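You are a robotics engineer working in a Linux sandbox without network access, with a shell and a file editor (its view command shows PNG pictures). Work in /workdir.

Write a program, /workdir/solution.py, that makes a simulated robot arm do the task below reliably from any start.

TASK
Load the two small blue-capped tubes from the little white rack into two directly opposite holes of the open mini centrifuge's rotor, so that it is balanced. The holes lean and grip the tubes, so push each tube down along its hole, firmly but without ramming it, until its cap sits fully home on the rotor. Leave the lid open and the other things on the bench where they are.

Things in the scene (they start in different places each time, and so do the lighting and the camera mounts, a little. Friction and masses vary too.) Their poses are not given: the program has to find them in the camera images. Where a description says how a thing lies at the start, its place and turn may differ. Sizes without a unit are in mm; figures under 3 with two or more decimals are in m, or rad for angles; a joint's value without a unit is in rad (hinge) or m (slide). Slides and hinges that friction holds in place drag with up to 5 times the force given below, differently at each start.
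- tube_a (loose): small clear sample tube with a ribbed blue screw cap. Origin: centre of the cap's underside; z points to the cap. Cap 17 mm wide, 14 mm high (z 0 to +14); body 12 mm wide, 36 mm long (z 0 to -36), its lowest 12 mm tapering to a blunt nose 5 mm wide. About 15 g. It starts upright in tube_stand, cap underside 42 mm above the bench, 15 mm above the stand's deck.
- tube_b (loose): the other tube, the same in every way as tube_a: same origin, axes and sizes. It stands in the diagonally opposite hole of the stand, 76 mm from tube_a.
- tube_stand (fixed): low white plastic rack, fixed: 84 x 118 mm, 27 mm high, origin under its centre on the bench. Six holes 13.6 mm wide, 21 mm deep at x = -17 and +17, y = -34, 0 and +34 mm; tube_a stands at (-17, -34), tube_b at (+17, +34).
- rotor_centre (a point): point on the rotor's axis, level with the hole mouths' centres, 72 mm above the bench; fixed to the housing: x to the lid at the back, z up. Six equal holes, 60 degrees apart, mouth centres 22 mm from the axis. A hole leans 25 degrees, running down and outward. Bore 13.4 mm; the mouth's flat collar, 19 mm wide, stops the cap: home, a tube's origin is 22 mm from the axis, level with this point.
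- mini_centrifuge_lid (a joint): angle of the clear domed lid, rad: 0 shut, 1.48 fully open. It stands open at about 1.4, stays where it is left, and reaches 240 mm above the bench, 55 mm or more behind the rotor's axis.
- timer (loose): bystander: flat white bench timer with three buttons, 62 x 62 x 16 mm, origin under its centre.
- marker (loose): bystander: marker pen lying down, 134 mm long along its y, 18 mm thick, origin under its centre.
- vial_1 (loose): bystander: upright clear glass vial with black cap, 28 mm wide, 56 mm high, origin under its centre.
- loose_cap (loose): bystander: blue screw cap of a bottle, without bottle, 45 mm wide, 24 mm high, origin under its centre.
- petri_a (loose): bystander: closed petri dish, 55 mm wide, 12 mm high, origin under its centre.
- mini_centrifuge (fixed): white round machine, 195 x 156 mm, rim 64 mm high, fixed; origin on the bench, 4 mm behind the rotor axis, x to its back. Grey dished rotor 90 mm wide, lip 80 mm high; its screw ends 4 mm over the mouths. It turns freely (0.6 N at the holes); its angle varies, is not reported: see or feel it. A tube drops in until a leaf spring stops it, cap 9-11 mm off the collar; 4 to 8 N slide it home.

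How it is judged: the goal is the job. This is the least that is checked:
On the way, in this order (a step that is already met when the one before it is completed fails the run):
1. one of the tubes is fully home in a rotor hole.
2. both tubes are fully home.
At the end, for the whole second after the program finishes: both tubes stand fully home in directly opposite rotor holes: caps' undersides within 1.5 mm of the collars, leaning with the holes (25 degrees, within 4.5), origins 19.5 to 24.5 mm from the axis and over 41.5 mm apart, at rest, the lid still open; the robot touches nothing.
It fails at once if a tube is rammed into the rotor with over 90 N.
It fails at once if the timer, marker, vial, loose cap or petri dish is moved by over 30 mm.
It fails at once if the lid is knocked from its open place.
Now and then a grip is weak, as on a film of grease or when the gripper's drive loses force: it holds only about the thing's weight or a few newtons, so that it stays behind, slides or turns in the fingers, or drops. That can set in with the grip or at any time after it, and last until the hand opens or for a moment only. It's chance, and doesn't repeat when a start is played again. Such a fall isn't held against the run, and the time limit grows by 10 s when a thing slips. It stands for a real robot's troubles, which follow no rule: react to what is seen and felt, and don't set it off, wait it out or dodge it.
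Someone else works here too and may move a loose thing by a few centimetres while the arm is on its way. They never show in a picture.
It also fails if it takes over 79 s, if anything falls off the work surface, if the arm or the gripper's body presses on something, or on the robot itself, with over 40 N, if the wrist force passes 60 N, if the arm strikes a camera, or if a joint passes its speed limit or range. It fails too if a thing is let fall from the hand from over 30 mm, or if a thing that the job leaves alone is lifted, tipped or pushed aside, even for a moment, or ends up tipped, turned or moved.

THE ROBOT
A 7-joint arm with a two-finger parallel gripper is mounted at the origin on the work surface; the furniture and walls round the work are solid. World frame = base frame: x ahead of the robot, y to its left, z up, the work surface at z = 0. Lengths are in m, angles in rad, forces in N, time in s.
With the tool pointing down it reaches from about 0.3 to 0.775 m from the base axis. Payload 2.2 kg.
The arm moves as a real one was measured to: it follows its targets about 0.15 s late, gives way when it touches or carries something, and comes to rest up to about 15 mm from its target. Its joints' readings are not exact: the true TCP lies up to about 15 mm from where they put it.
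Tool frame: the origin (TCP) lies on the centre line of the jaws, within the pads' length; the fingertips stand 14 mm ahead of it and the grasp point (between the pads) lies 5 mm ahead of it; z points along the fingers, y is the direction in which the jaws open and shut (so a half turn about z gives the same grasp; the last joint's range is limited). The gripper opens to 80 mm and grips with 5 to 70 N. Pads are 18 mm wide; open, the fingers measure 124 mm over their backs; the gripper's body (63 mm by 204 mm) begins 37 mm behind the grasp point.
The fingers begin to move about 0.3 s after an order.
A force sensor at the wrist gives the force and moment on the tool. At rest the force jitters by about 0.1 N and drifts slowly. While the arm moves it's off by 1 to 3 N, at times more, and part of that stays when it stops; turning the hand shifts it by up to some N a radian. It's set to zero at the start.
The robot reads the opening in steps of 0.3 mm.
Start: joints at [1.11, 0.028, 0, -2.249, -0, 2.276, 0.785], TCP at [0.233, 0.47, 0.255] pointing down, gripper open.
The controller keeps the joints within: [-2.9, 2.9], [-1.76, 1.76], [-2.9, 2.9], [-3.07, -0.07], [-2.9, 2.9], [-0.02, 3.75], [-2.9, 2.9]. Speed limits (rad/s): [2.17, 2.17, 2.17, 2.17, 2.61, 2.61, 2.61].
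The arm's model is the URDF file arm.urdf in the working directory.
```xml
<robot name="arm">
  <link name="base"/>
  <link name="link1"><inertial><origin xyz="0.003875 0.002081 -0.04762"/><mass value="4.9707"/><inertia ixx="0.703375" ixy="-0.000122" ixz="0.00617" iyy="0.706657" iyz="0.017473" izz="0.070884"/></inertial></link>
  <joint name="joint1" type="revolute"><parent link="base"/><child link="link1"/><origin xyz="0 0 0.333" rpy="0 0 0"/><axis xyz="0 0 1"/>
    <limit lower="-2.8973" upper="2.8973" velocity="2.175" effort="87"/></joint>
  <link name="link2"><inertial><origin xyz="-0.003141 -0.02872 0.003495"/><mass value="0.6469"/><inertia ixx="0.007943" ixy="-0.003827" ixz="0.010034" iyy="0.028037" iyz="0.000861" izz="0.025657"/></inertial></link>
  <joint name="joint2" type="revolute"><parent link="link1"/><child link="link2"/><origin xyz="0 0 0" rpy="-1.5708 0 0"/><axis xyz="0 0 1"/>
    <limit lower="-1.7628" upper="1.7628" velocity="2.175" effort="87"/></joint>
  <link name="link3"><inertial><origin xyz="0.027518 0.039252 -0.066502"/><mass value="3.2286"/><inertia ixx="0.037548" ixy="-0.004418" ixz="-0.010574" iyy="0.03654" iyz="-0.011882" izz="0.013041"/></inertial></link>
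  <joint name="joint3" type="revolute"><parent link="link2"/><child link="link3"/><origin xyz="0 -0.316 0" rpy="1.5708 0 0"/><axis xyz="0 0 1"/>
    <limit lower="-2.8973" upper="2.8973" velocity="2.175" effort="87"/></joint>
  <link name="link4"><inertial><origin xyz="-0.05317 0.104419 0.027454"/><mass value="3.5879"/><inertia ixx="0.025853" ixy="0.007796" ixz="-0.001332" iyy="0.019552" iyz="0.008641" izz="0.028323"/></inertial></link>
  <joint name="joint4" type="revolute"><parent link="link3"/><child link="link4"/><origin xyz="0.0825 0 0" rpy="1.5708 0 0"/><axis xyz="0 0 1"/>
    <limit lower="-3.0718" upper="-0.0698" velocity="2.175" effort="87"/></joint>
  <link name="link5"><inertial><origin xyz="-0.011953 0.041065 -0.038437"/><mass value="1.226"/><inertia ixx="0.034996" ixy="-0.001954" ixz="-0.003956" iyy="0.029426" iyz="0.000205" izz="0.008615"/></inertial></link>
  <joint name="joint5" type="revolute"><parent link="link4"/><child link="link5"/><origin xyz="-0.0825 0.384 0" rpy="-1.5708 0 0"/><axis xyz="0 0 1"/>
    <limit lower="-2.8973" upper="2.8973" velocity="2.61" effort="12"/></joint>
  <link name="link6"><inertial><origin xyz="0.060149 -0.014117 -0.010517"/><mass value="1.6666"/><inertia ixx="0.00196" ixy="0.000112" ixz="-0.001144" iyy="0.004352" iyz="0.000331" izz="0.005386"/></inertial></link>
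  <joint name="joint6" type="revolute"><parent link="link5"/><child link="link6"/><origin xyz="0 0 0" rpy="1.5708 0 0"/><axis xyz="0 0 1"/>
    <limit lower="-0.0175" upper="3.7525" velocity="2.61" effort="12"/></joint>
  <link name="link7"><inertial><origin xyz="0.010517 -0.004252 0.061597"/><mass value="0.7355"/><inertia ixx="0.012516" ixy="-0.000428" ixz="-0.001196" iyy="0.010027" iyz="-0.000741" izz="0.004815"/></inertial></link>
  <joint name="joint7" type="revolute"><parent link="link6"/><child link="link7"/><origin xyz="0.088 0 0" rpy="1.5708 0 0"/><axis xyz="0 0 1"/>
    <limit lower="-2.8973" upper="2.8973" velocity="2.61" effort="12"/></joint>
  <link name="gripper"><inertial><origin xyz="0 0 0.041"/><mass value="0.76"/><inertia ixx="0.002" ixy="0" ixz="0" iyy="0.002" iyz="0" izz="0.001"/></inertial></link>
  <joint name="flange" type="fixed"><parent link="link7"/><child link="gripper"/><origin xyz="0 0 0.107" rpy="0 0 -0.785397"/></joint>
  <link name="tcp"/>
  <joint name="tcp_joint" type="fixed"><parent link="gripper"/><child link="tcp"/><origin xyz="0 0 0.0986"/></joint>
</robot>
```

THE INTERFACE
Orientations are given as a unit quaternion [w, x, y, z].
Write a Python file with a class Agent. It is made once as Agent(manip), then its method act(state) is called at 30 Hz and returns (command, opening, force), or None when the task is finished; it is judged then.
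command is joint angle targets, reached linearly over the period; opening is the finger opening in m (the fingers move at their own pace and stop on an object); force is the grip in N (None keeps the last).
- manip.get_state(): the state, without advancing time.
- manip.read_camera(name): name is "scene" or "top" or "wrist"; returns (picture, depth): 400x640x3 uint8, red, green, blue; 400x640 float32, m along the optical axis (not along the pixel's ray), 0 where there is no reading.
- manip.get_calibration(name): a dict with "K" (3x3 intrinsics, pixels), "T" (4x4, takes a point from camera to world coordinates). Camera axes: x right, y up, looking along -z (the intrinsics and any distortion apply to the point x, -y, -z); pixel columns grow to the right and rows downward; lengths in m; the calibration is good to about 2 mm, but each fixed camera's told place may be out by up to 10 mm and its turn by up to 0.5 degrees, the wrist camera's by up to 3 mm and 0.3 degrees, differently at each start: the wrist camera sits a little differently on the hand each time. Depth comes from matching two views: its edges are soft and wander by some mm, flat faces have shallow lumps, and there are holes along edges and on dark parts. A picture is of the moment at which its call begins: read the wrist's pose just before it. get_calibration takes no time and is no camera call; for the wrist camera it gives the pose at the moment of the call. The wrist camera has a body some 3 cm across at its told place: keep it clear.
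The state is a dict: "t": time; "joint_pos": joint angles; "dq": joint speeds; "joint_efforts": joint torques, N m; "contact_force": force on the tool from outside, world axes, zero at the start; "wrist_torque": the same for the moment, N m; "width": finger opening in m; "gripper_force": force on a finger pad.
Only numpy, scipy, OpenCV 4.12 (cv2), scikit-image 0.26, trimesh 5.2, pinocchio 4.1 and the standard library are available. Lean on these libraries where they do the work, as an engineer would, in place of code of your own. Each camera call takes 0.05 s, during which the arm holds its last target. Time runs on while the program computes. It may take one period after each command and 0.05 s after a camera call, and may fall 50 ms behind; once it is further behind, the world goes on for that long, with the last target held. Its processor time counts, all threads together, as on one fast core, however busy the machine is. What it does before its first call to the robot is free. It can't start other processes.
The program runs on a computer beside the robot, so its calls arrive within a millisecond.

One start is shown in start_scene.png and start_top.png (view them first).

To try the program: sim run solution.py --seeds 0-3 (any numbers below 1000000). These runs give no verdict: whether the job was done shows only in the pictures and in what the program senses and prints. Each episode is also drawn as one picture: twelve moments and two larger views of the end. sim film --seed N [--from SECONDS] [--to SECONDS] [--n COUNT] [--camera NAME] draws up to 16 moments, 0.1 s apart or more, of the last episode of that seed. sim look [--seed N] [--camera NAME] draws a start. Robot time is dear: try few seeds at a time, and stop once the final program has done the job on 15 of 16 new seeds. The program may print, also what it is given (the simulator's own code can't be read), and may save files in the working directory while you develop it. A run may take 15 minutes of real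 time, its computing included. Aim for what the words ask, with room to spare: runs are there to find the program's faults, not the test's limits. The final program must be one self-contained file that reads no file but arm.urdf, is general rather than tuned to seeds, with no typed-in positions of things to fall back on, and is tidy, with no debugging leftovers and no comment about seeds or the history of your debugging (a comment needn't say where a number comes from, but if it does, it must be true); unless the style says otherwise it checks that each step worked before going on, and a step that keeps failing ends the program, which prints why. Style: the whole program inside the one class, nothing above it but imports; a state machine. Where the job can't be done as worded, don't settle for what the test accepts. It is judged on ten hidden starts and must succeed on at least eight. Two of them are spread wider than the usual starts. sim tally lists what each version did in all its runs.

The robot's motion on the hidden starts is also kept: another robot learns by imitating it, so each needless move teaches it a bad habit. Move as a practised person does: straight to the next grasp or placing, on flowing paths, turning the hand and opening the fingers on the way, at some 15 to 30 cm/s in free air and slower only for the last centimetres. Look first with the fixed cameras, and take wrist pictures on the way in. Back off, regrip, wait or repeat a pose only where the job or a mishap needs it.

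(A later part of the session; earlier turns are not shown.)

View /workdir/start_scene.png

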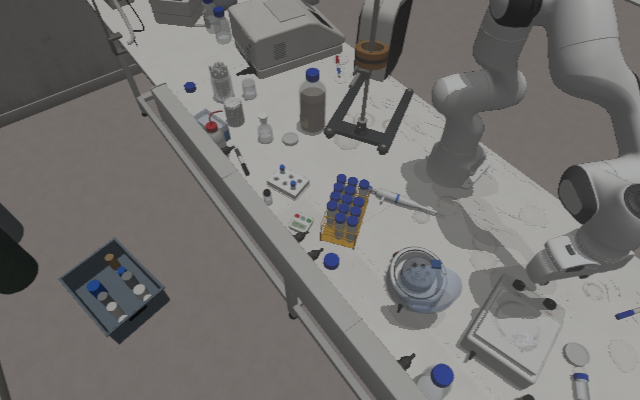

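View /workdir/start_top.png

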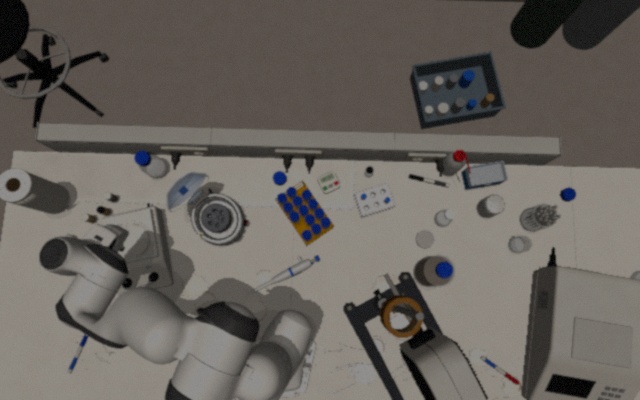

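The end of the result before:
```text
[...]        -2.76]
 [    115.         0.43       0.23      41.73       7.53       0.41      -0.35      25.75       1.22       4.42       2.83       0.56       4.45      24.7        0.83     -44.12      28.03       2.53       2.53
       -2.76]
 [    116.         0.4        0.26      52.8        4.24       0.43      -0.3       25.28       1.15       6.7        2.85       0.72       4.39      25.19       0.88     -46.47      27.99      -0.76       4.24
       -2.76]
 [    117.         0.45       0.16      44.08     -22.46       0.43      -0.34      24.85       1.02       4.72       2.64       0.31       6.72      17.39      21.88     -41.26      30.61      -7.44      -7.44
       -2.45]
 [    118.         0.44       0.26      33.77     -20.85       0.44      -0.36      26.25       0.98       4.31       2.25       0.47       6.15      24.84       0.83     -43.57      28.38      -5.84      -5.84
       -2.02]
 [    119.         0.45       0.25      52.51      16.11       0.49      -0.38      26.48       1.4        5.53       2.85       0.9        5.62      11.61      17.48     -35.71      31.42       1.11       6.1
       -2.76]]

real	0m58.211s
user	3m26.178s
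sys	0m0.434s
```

```bash
cd /workdir; cat > dev/ps.py <<'E'
from kin import *
import itertools
def ev(sl):
    a=Agent(None);a.GRIP_SLANTS=np.radians(sl);R=[]
    for c,l,psi in itertools.product(([.38,.15],[.39,.27],[.415,.21],[.45,.16]),(22,35,45,52,60),range(-25,35,10)):
        a.rotor=np.r_[c,.072];a.lid_angle=np.radians(l);an=np.radians(l+psi)+np.arange(6)*np.pi/3
        h,P=a.plan_loading(an[np.cos(an-a.lid_angle)>.68]);w=np.sign(P[0][6])
        cs=[a.plan_at_rotor(a.slanted_grip(a.GRIP_SLANTS[k]),a.hole(h+np.pi*k),w)[0] for k in(0,1)]
        room=[min(a.hand_room(a.pose(P[k]),rim(a)-z*a.hole(h+np.pi*k)[1]) for z in(0,.02,.043))*1e3 for k in(0,1)]
        R.append(np.r_[c,l,psi,(np.degrees(h)-l+180)%360-180,cs,P[0][2],P[1][2],P[0][6],P[1][6],room,[np.degrees(np.arcsin(a.pose(q).rotation[:,1]@a.heading(h))) for q in P]])
    return np.array(R)
if __name__=='__main__':
  np.set_printoptions(precision=2,linewidth=200)
  S=eval(sys.argv[1])
  for sl,R in zip(S,Pool(4).map(ev,S)):
    print(sl,'q3>0.8:',(abs(R[:,7:9]).max(1)>.8).mean(),'q3>1.1:',(abs(R[:,7:9]).max(1)>1.1).mean(),'room',R[:,11:13].min(0),np.median(R[:,11:13],0),'skew',abs(R[:,13:]).max(0),'pos',(R[:,9]>0).mean());print(R[np.argsort(-abs(R[:,7:9]).max(1))[:6]])
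E
OPENBLAS_NUM_THREADS=1 python dev/ps.py '[(-12,27),(-16,27),(-19,27),(-17,29)]'; cat > dev/ob.py <<'E'
from kin import *
v=A0.look_from('top');J=A0.edge_jump(v);L=[]
for P in (A0.obstacles,v.points[(J<.03)&(v.points[...,2]>.04)]):
    im=np.zeros((800,900,3),'u1')
    for p in P[np.argsort(P[:,2])]: cv2.circle(im,(int((.3-p[1])*1e3),int((.7-p[0])*1e3)),2,cm(np.array([[p[2]]]),0,.7)[0,0].tolist(),-1)
    im[::100]=60;im[:,::100]=60;L.append(im)
cv2.imwrite('pics/s.png',np.hstack(L))
E
python dev/ob.py
```

View /workdir/pics/s.png

```text
(-12, 27) q3>0.8: 0.058333333333333334 q3>1.1: 0.0 room [10.84  9.62] [19.38 11.34] skew [9.97 9.97] pos 0.14166666666666666
[[  0.38   0.15  45.    25.    25.     3.71   1.75   1.03   0.38  -2.76  -2.76  19.38  11.91   9.97   9.97]
 [  0.38   0.15  35.    25.    25.     3.     1.27   0.93  -0.04  -2.76  -2.68  19.38  11.91   9.97   9.97]
 [  0.38   0.15  45.    15.    15.     2.17   1.27   0.86  -0.04  -2.76  -2.68  17.94  11.91  -0.     9.97]
 [  0.38   0.15  60.   -25.   -25.     0.93   2.82   0.1    0.86  -2.74  -2.76  19.38  11.91  -9.97  -9.97]
 [  0.38   0.15  52.    25.    25.     1.34   3.12   0.22  -0.84   2.52   2.76  19.38  11.91   9.97   9.97]
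 [  0.38   0.15  52.     5.     5.     1.85   1.26   0.81   0.3   -2.76  -2.76  27.23  10.48   0.     5.  ]]
(-16, 27) q3>0.8: 0.041666666666666664 q3>1.1: 0.0 room [13.11  9.62] [16.3  11.34] skew [9.97 9.97] pos 0.13333333333333333
[[  0.38   0.15  45.    25.    25.     1.27   4.09  -0.09  -1.     2.76   2.76  13.82  11.91   9.97   9.97]
 [  0.38   0.15  35.    25.    25.     2.77   1.27   0.89  -0.04  -2.76  -2.68  13.82  11.91   9.97   9.97]
 [  0.38   0.15  45.    15.    15.     2.08   1.27   0.87  -0.04  -2.76  -2.68  16.3   11.91   5.     9.97]
 [  0.38   0.15  60.   -25.   -25.     0.97   2.82  -0.02   0.86  -2.66  -2.76  13.82  11.91  -9.97  -9.97]
 [  0.38   0.15  52.    25.    25.     1.16   3.12   0.11  -0.84   2.71   2.76  13.82  11.91   9.97   9.97]
 [  0.41   0.21  52.    25.    25.     1.29   3.13  -0.19  -0.8    2.76   2.76  13.82  11.91   9.97   9.97]]
(-19, 27) q3>0.8: 0.06666666666666667 q3>1.1: 0.0 room [6.5  9.62] [ 8.31 11.34] skew [ 9.97 14.89] pos 0.1
[[  0.38   0.15  45.    25.    25.     5.78   1.75   1.     0.38  -2.76  -2.76   6.5   11.91   9.97   9.97]
 [  0.38   0.15  60.   -25.   -25.     3.3    2.82  -0.05   0.86  -2.61  -2.76   6.5   11.91  -9.97  -9.97]
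 [  0.41   0.21  52.    25.    25.     5.17   1.78   0.86   0.38  -2.76  -2.76   6.5   11.91   9.97   9.97]
 [  0.39   0.27  60.    25.    25.     5.1    1.78   0.84   0.38  -2.76  -2.76   6.5   11.91   9.97   9.97]
 [  0.38   0.15  52.    25.    25.     3.57   3.12  -0.22  -0.84   2.76   2.76   6.5   11.91   9.97   9.97]
 [  0.45   0.16  45.    25.    25.     5.08   1.79   0.83   0.    -2.76  -2.76   6.5   14.89   9.97  14.89]]
(-17, 29) q3>0.8: 0.03333333333333333 q3>1.1: 0.0 room [11.58 13.53] [13.8  14.08] skew [9.97 9.97] pos 0.14166666666666666
[[  0.38   0.15  60.   -25.   -25.     1.37   2.71  -0.03   0.92  -2.64  -2.76  11.58  14.21  -9.97  -9.97]
 [  0.38   0.15  35.    25.    25.     3.1    0.89   0.87  -0.02  -2.76  -2.72  11.58  14.21   9.97   9.97]
 [  0.38   0.15  45.    25.    25.     1.85   3.07  -0.27  -0.86   2.76   2.76  11.58  14.21   9.97   9.97]
 [  0.38   0.15  45.    15.    15.     2.12   0.8    0.85  -0.02  -2.76  -2.72  13.8   15.89   5.     9.97]
 [  0.38   0.15  52.     5.     5.     1.54   0.78   0.76   0.43  -2.76  -2.76  14.72  14.48   0.     5.  ]
 [  0.41   0.21  45.    25.    25.     2.72   1.08   0.75   0.18  -2.76  -2.76  11.58  14.21   9.97   9.97]]
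```

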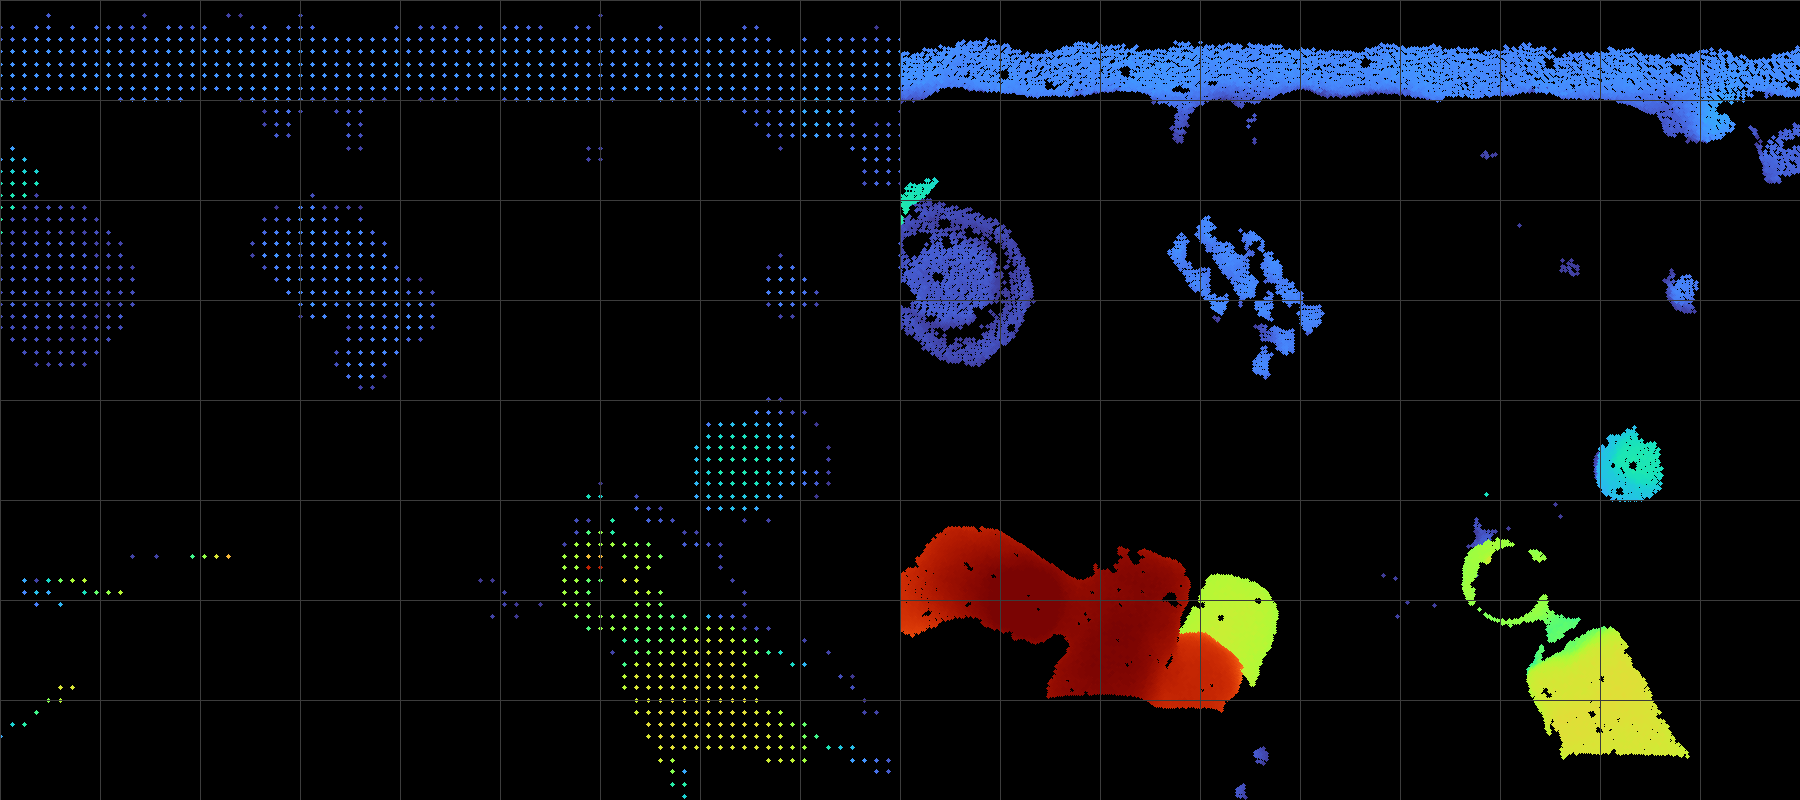

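```bash
cd /workdir; PYTHONPATH=dev python - <<'E'
from ed import *
method('shift','''
    def shift(self, q, point):
        """Posture q with its TCP moved to the point by the first four joints; the wrist only keeps its pitch."""
        axes = self.jacobian(q, self.tcp)[3:]
        joints = np.eye(7, 4) * [1, 1, 0.2, 1]
        joints[5] = -axes[:, 5] @ axes @ joints
        for _ in range(5):
            step = np.linalg.pinv(self.jacobian(q, self.tcp)[:3] @ joints) @ (point - self.pose(q).translation)
            q = q + joints @ step
        return q
''')
edit('[-12, 24]','[-15, 27]','self.lid_angle) > 0.8]','self.lid_angle) > 0.68]',
'''np.sum((q - easy)[:6] ** 2) + tight ** 2 + skewed ** 2 + 1e4 * miss, q))''','''strain + strain ** 2 + tight ** 2 + skewed ** 2 + 1e4 * miss, q))''',
'''                tight = max''','''                strain = np.sum((q - easy)[:6] ** 2)
                tight = max''',
'''        body = np.linalg.norm(p - np.clip(p, [-0.0315, -0.102, -0.099], [0.0315, 0.102, -0.032]), axis=1)
''','''        body = np.linalg.norm(p - np.clip(p, [-0.0165, -0.087, -0.084], [0.0165, 0.087, -0.047]), axis=1) - 0.017
''')
edit("np.hypot(*(O[O[:,2]>.06]-c)[:,:2].T).min()>.075","min(np.hypot(*(O[O[:,2]>.04]-p)[:,:2].T).min() for p in(c+h,c-h))>.065","O[O[:,2]>.18]","O[(O[:,2]>.18)&(O[:,1]<0)]","print(R[:12]);","","linewidth=220","linewidth=260",f='dev/kin.py')
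E
time OPENBLAS_NUM_THREADS=1 python dev/kin.py 200
```

```text
seed rx ry lid psi tx ty T vmax amax q7 q3 lid hand t arm tip skew skew q7
[  0.     0.37   0.14  20.47 -33.07   0.31  -0.39  23.58   0.93   4.01   2.12   0.16 -28.01 -41.5    0.73 -13.17  26.52 -17.88 -17.77  -2.76]
[   199.        0.46      0.29     58.08     28.79      0.5      -0.23     27.18   4277.35 250443.82      2.87     20.14     14.17     31.14     22.48     84.74     39.73     13.7      14.92      2.76]
[[     2.        0.4       0.19     48.8      16.72      0.45     -0.28     24.83      1.8      10.81      2.87      1.33     11.73     29.87      0.73     40.92     31.99      6.71      6.71     -2.76]
 [     3.        0.38      0.17     51.81    -16.89      0.34     -0.27     24.08      1.6       5.53      2.87      0.79     11.77    -17.       14.33     11.66     30.98     -1.89     -6.88     -2.63]
 [    10.        0.44      0.18     49.2      19.76      0.43     -0.35     27.18      1.82     29.66      2.87      1.41      9.6      24.69      0.83     42.88     28.81      4.76      4.76      2.76]
 [    11.        0.38      0.21     43.98     17.74      0.34     -0.24     24.13      2.18     10.13      2.85      1.27      8.31     15.7      16.48     -7.47     34.44      2.74      7.73     -2.76]
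 [    13.        0.45      0.27     52.19     23.49      0.32     -0.24     24.77      1.61      5.75      2.85      0.82     14.17     -5.31     16.68     22.04     30.64     13.41     13.41     -2.76]
 [    33.        0.41      0.23     56.       19.25      0.45     -0.33     27.05     10.66    381.98      2.87      1.54      5.31     22.96     17.48    -13.17     27.92      4.25      4.25      2.76]
 [    43.        0.43      0.14     21.19    -30.84      0.45     -0.35     24.98      1.15      4.79      2.45      0.53     10.53      5.79     22.08     45.39     29.79    -15.71    -15.71     -1.82]
 [    44.        0.39      0.19     37.36     20.78      0.37     -0.27     24.23      1.68     10.56      2.85      1.34      7.96     12.21     14.38     24.63     33.35      5.77     10.74     -2.76]
 [    57.        0.43      0.21     53.38    -32.96      0.4      -0.36     25.65      1.37      4.63      2.86      0.64     10.82     24.11      0.83     41.1      29.57    -17.77    -17.77     -2.31]
 [    62.        0.42      0.24     47.86    -30.59      0.46     -0.26     24.68      1.12      4.52      2.66      0.33     10.5      30.04      0.73     61.68     29.59    -15.47    -15.47     -2.17]
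 [    70.        0.41      0.24     35.02     22.88      0.34     -0.28     24.92      1.52      4.76      2.85      0.79     11.05    -13.28     16.83      7.31     29.01      7.87     12.81     -2.76]
 [    71.        0.39      0.22     50.23    -12.15      0.36     -0.38     26.02      1.4       4.84      2.63      0.67     10.53      6.6      17.18     23.33     30.04     -2.15     -2.15     -2.59]
 [    73.        0.41      0.18     30.93    -31.83      0.35     -0.26     24.08      1.42      4.8       2.55      0.78     10.66     20.13      0.83     30.42     31.68    -16.67    -16.67     -1.89]
 [    83.        0.4       0.14     45.06    -26.62      0.39     -0.35     24.88      1.4       5.21      2.82      0.69     10.05     12.63     21.98     44.       29.48    -11.56    -11.56     -2.31]
 [    92.        0.42      0.17     35.81    -15.8       0.35     -0.27     24.08      1.58      5.63      2.55      0.79     11.51    -15.58     14.33     14.97     28.92     -5.79     -5.79     -2.34]
 [    93.        0.46      0.22     38.41    -12.32      0.47     -0.38     26.02      1.08      4.67      2.45      0.45     10.57     12.25     16.68     37.93     31.44     -2.32     -2.32     -2.39]
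 [    97.        0.43      0.2      40.76     17.93      0.35     -0.27     24.45      1.93      7.76      2.85      1.05     12.06     11.83     16.43     -2.12     28.04      7.92      7.92     -2.76]
 [   102.        0.39      0.22     49.07    -31.24      0.46     -0.31     25.18      1.08      4.86      2.74      0.35     10.58     24.76      0.78     65.36     28.38    -16.1     -16.1      -2.14]
 [   123.        0.43      0.15     29.04    -17.98      0.35     -0.26     23.72      1.4       4.81      2.52      0.48     12.08      6.76     20.78     38.43     29.05     -2.98     -7.96     -2.21]
 [   125.        0.44      0.21     35.69    -24.92      0.33     -0.27     24.5       1.44      7.42      2.6       0.79     12.6       9.19     16.58     20.86     29.5      -9.89    -14.81     -2.11]
 [   127.        0.38      0.17     32.13     22.46      0.38     -0.3      24.43   1335.98  60577.03      2.85      7.01      6.86    -41.5       6.83      4.63     39.73      7.45     12.4      -2.76]
 [   131.        0.43      0.23     41.27    -32.33      0.32     -0.24     24.23      1.55      5.84      2.61      0.79     10.73     13.32     14.38     36.42     39.6     -17.16    -17.16     -2.05]
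 [   135.        0.42      0.18     55.71      3.51      0.36     -0.36     25.93      1.59     12.21      2.87      1.12     10.29     13.3       4.88     11.85     34.        3.51      3.51     -2.76]
 [   140.        0.43      0.23     45.8     -32.41      0.45     -0.3      25.12      1.1       4.55      2.69      0.4      10.74     25.82      0.83     44.27     29.21    -17.24    -17.24     -2.13]
 [   142.        0.39      0.17     44.14     13.49      0.39     -0.33     24.8    3620.6  168045.95      2.85     20.14    -28.01    -18.33      7.08      6.38     38.52      3.49      8.47     -2.76]
 [   145.        0.42      0.18     54.52     18.04      0.37     -0.32     27.17     56.03   2924.02      2.87      1.69     -4.       23.22      0.83     43.27     26.52      3.04      3.04      2.74]
 [   149.        0.38      0.18     29.09     15.21      0.42     -0.36     25.35   4277.35 250443.82      2.85     12.47      2.23      1.33      7.18     38.12     35.77      0.21      5.21     -2.76]
 [   155.        0.4       0.27     34.59      4.02      0.37     -0.28     25.08      1.47      4.58      2.49      0.79     10.01      6.29     14.93     22.83     28.27     -0.98     -0.98     -2.49]
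 [   166.        0.43      0.18     45.75    -31.88      0.37     -0.33     24.92      1.4       4.77      2.8       0.71     10.67     21.7       0.83     42.19     30.36    -16.72    -16.72     -2.21]
 [   170.        0.43      0.27     50.06      7.81      0.37     -0.26     24.82      1.52      5.12      2.83      0.79     10.46     12.46     16.83     34.21     30.13      2.81      2.81     -2.76]
 [   175.        0.42      0.22     23.32    -20.72      0.33     -0.34     25.45      1.39      4.54      2.3       0.61     12.02     14.15      3.48     19.84     33.86     -5.72    -10.68     -1.87]
 [   193.        0.42      0.18     47.99     19.88      0.32     -0.3      25.37      1.84     10.76      2.87      1.31     12.6      21.02      0.83     39.7      35.92      9.85      9.85     -2.76]
 [   195.        0.38      0.15     51.12    -33.07      0.46     -0.36     25.15      1.14      5.65      2.87      0.6       3.46     26.93      0.78     39.87     31.6     -17.88    -13.       -2.17]]

real	1m38.904s
user	6m9.168s
sys	0m0.515s
```

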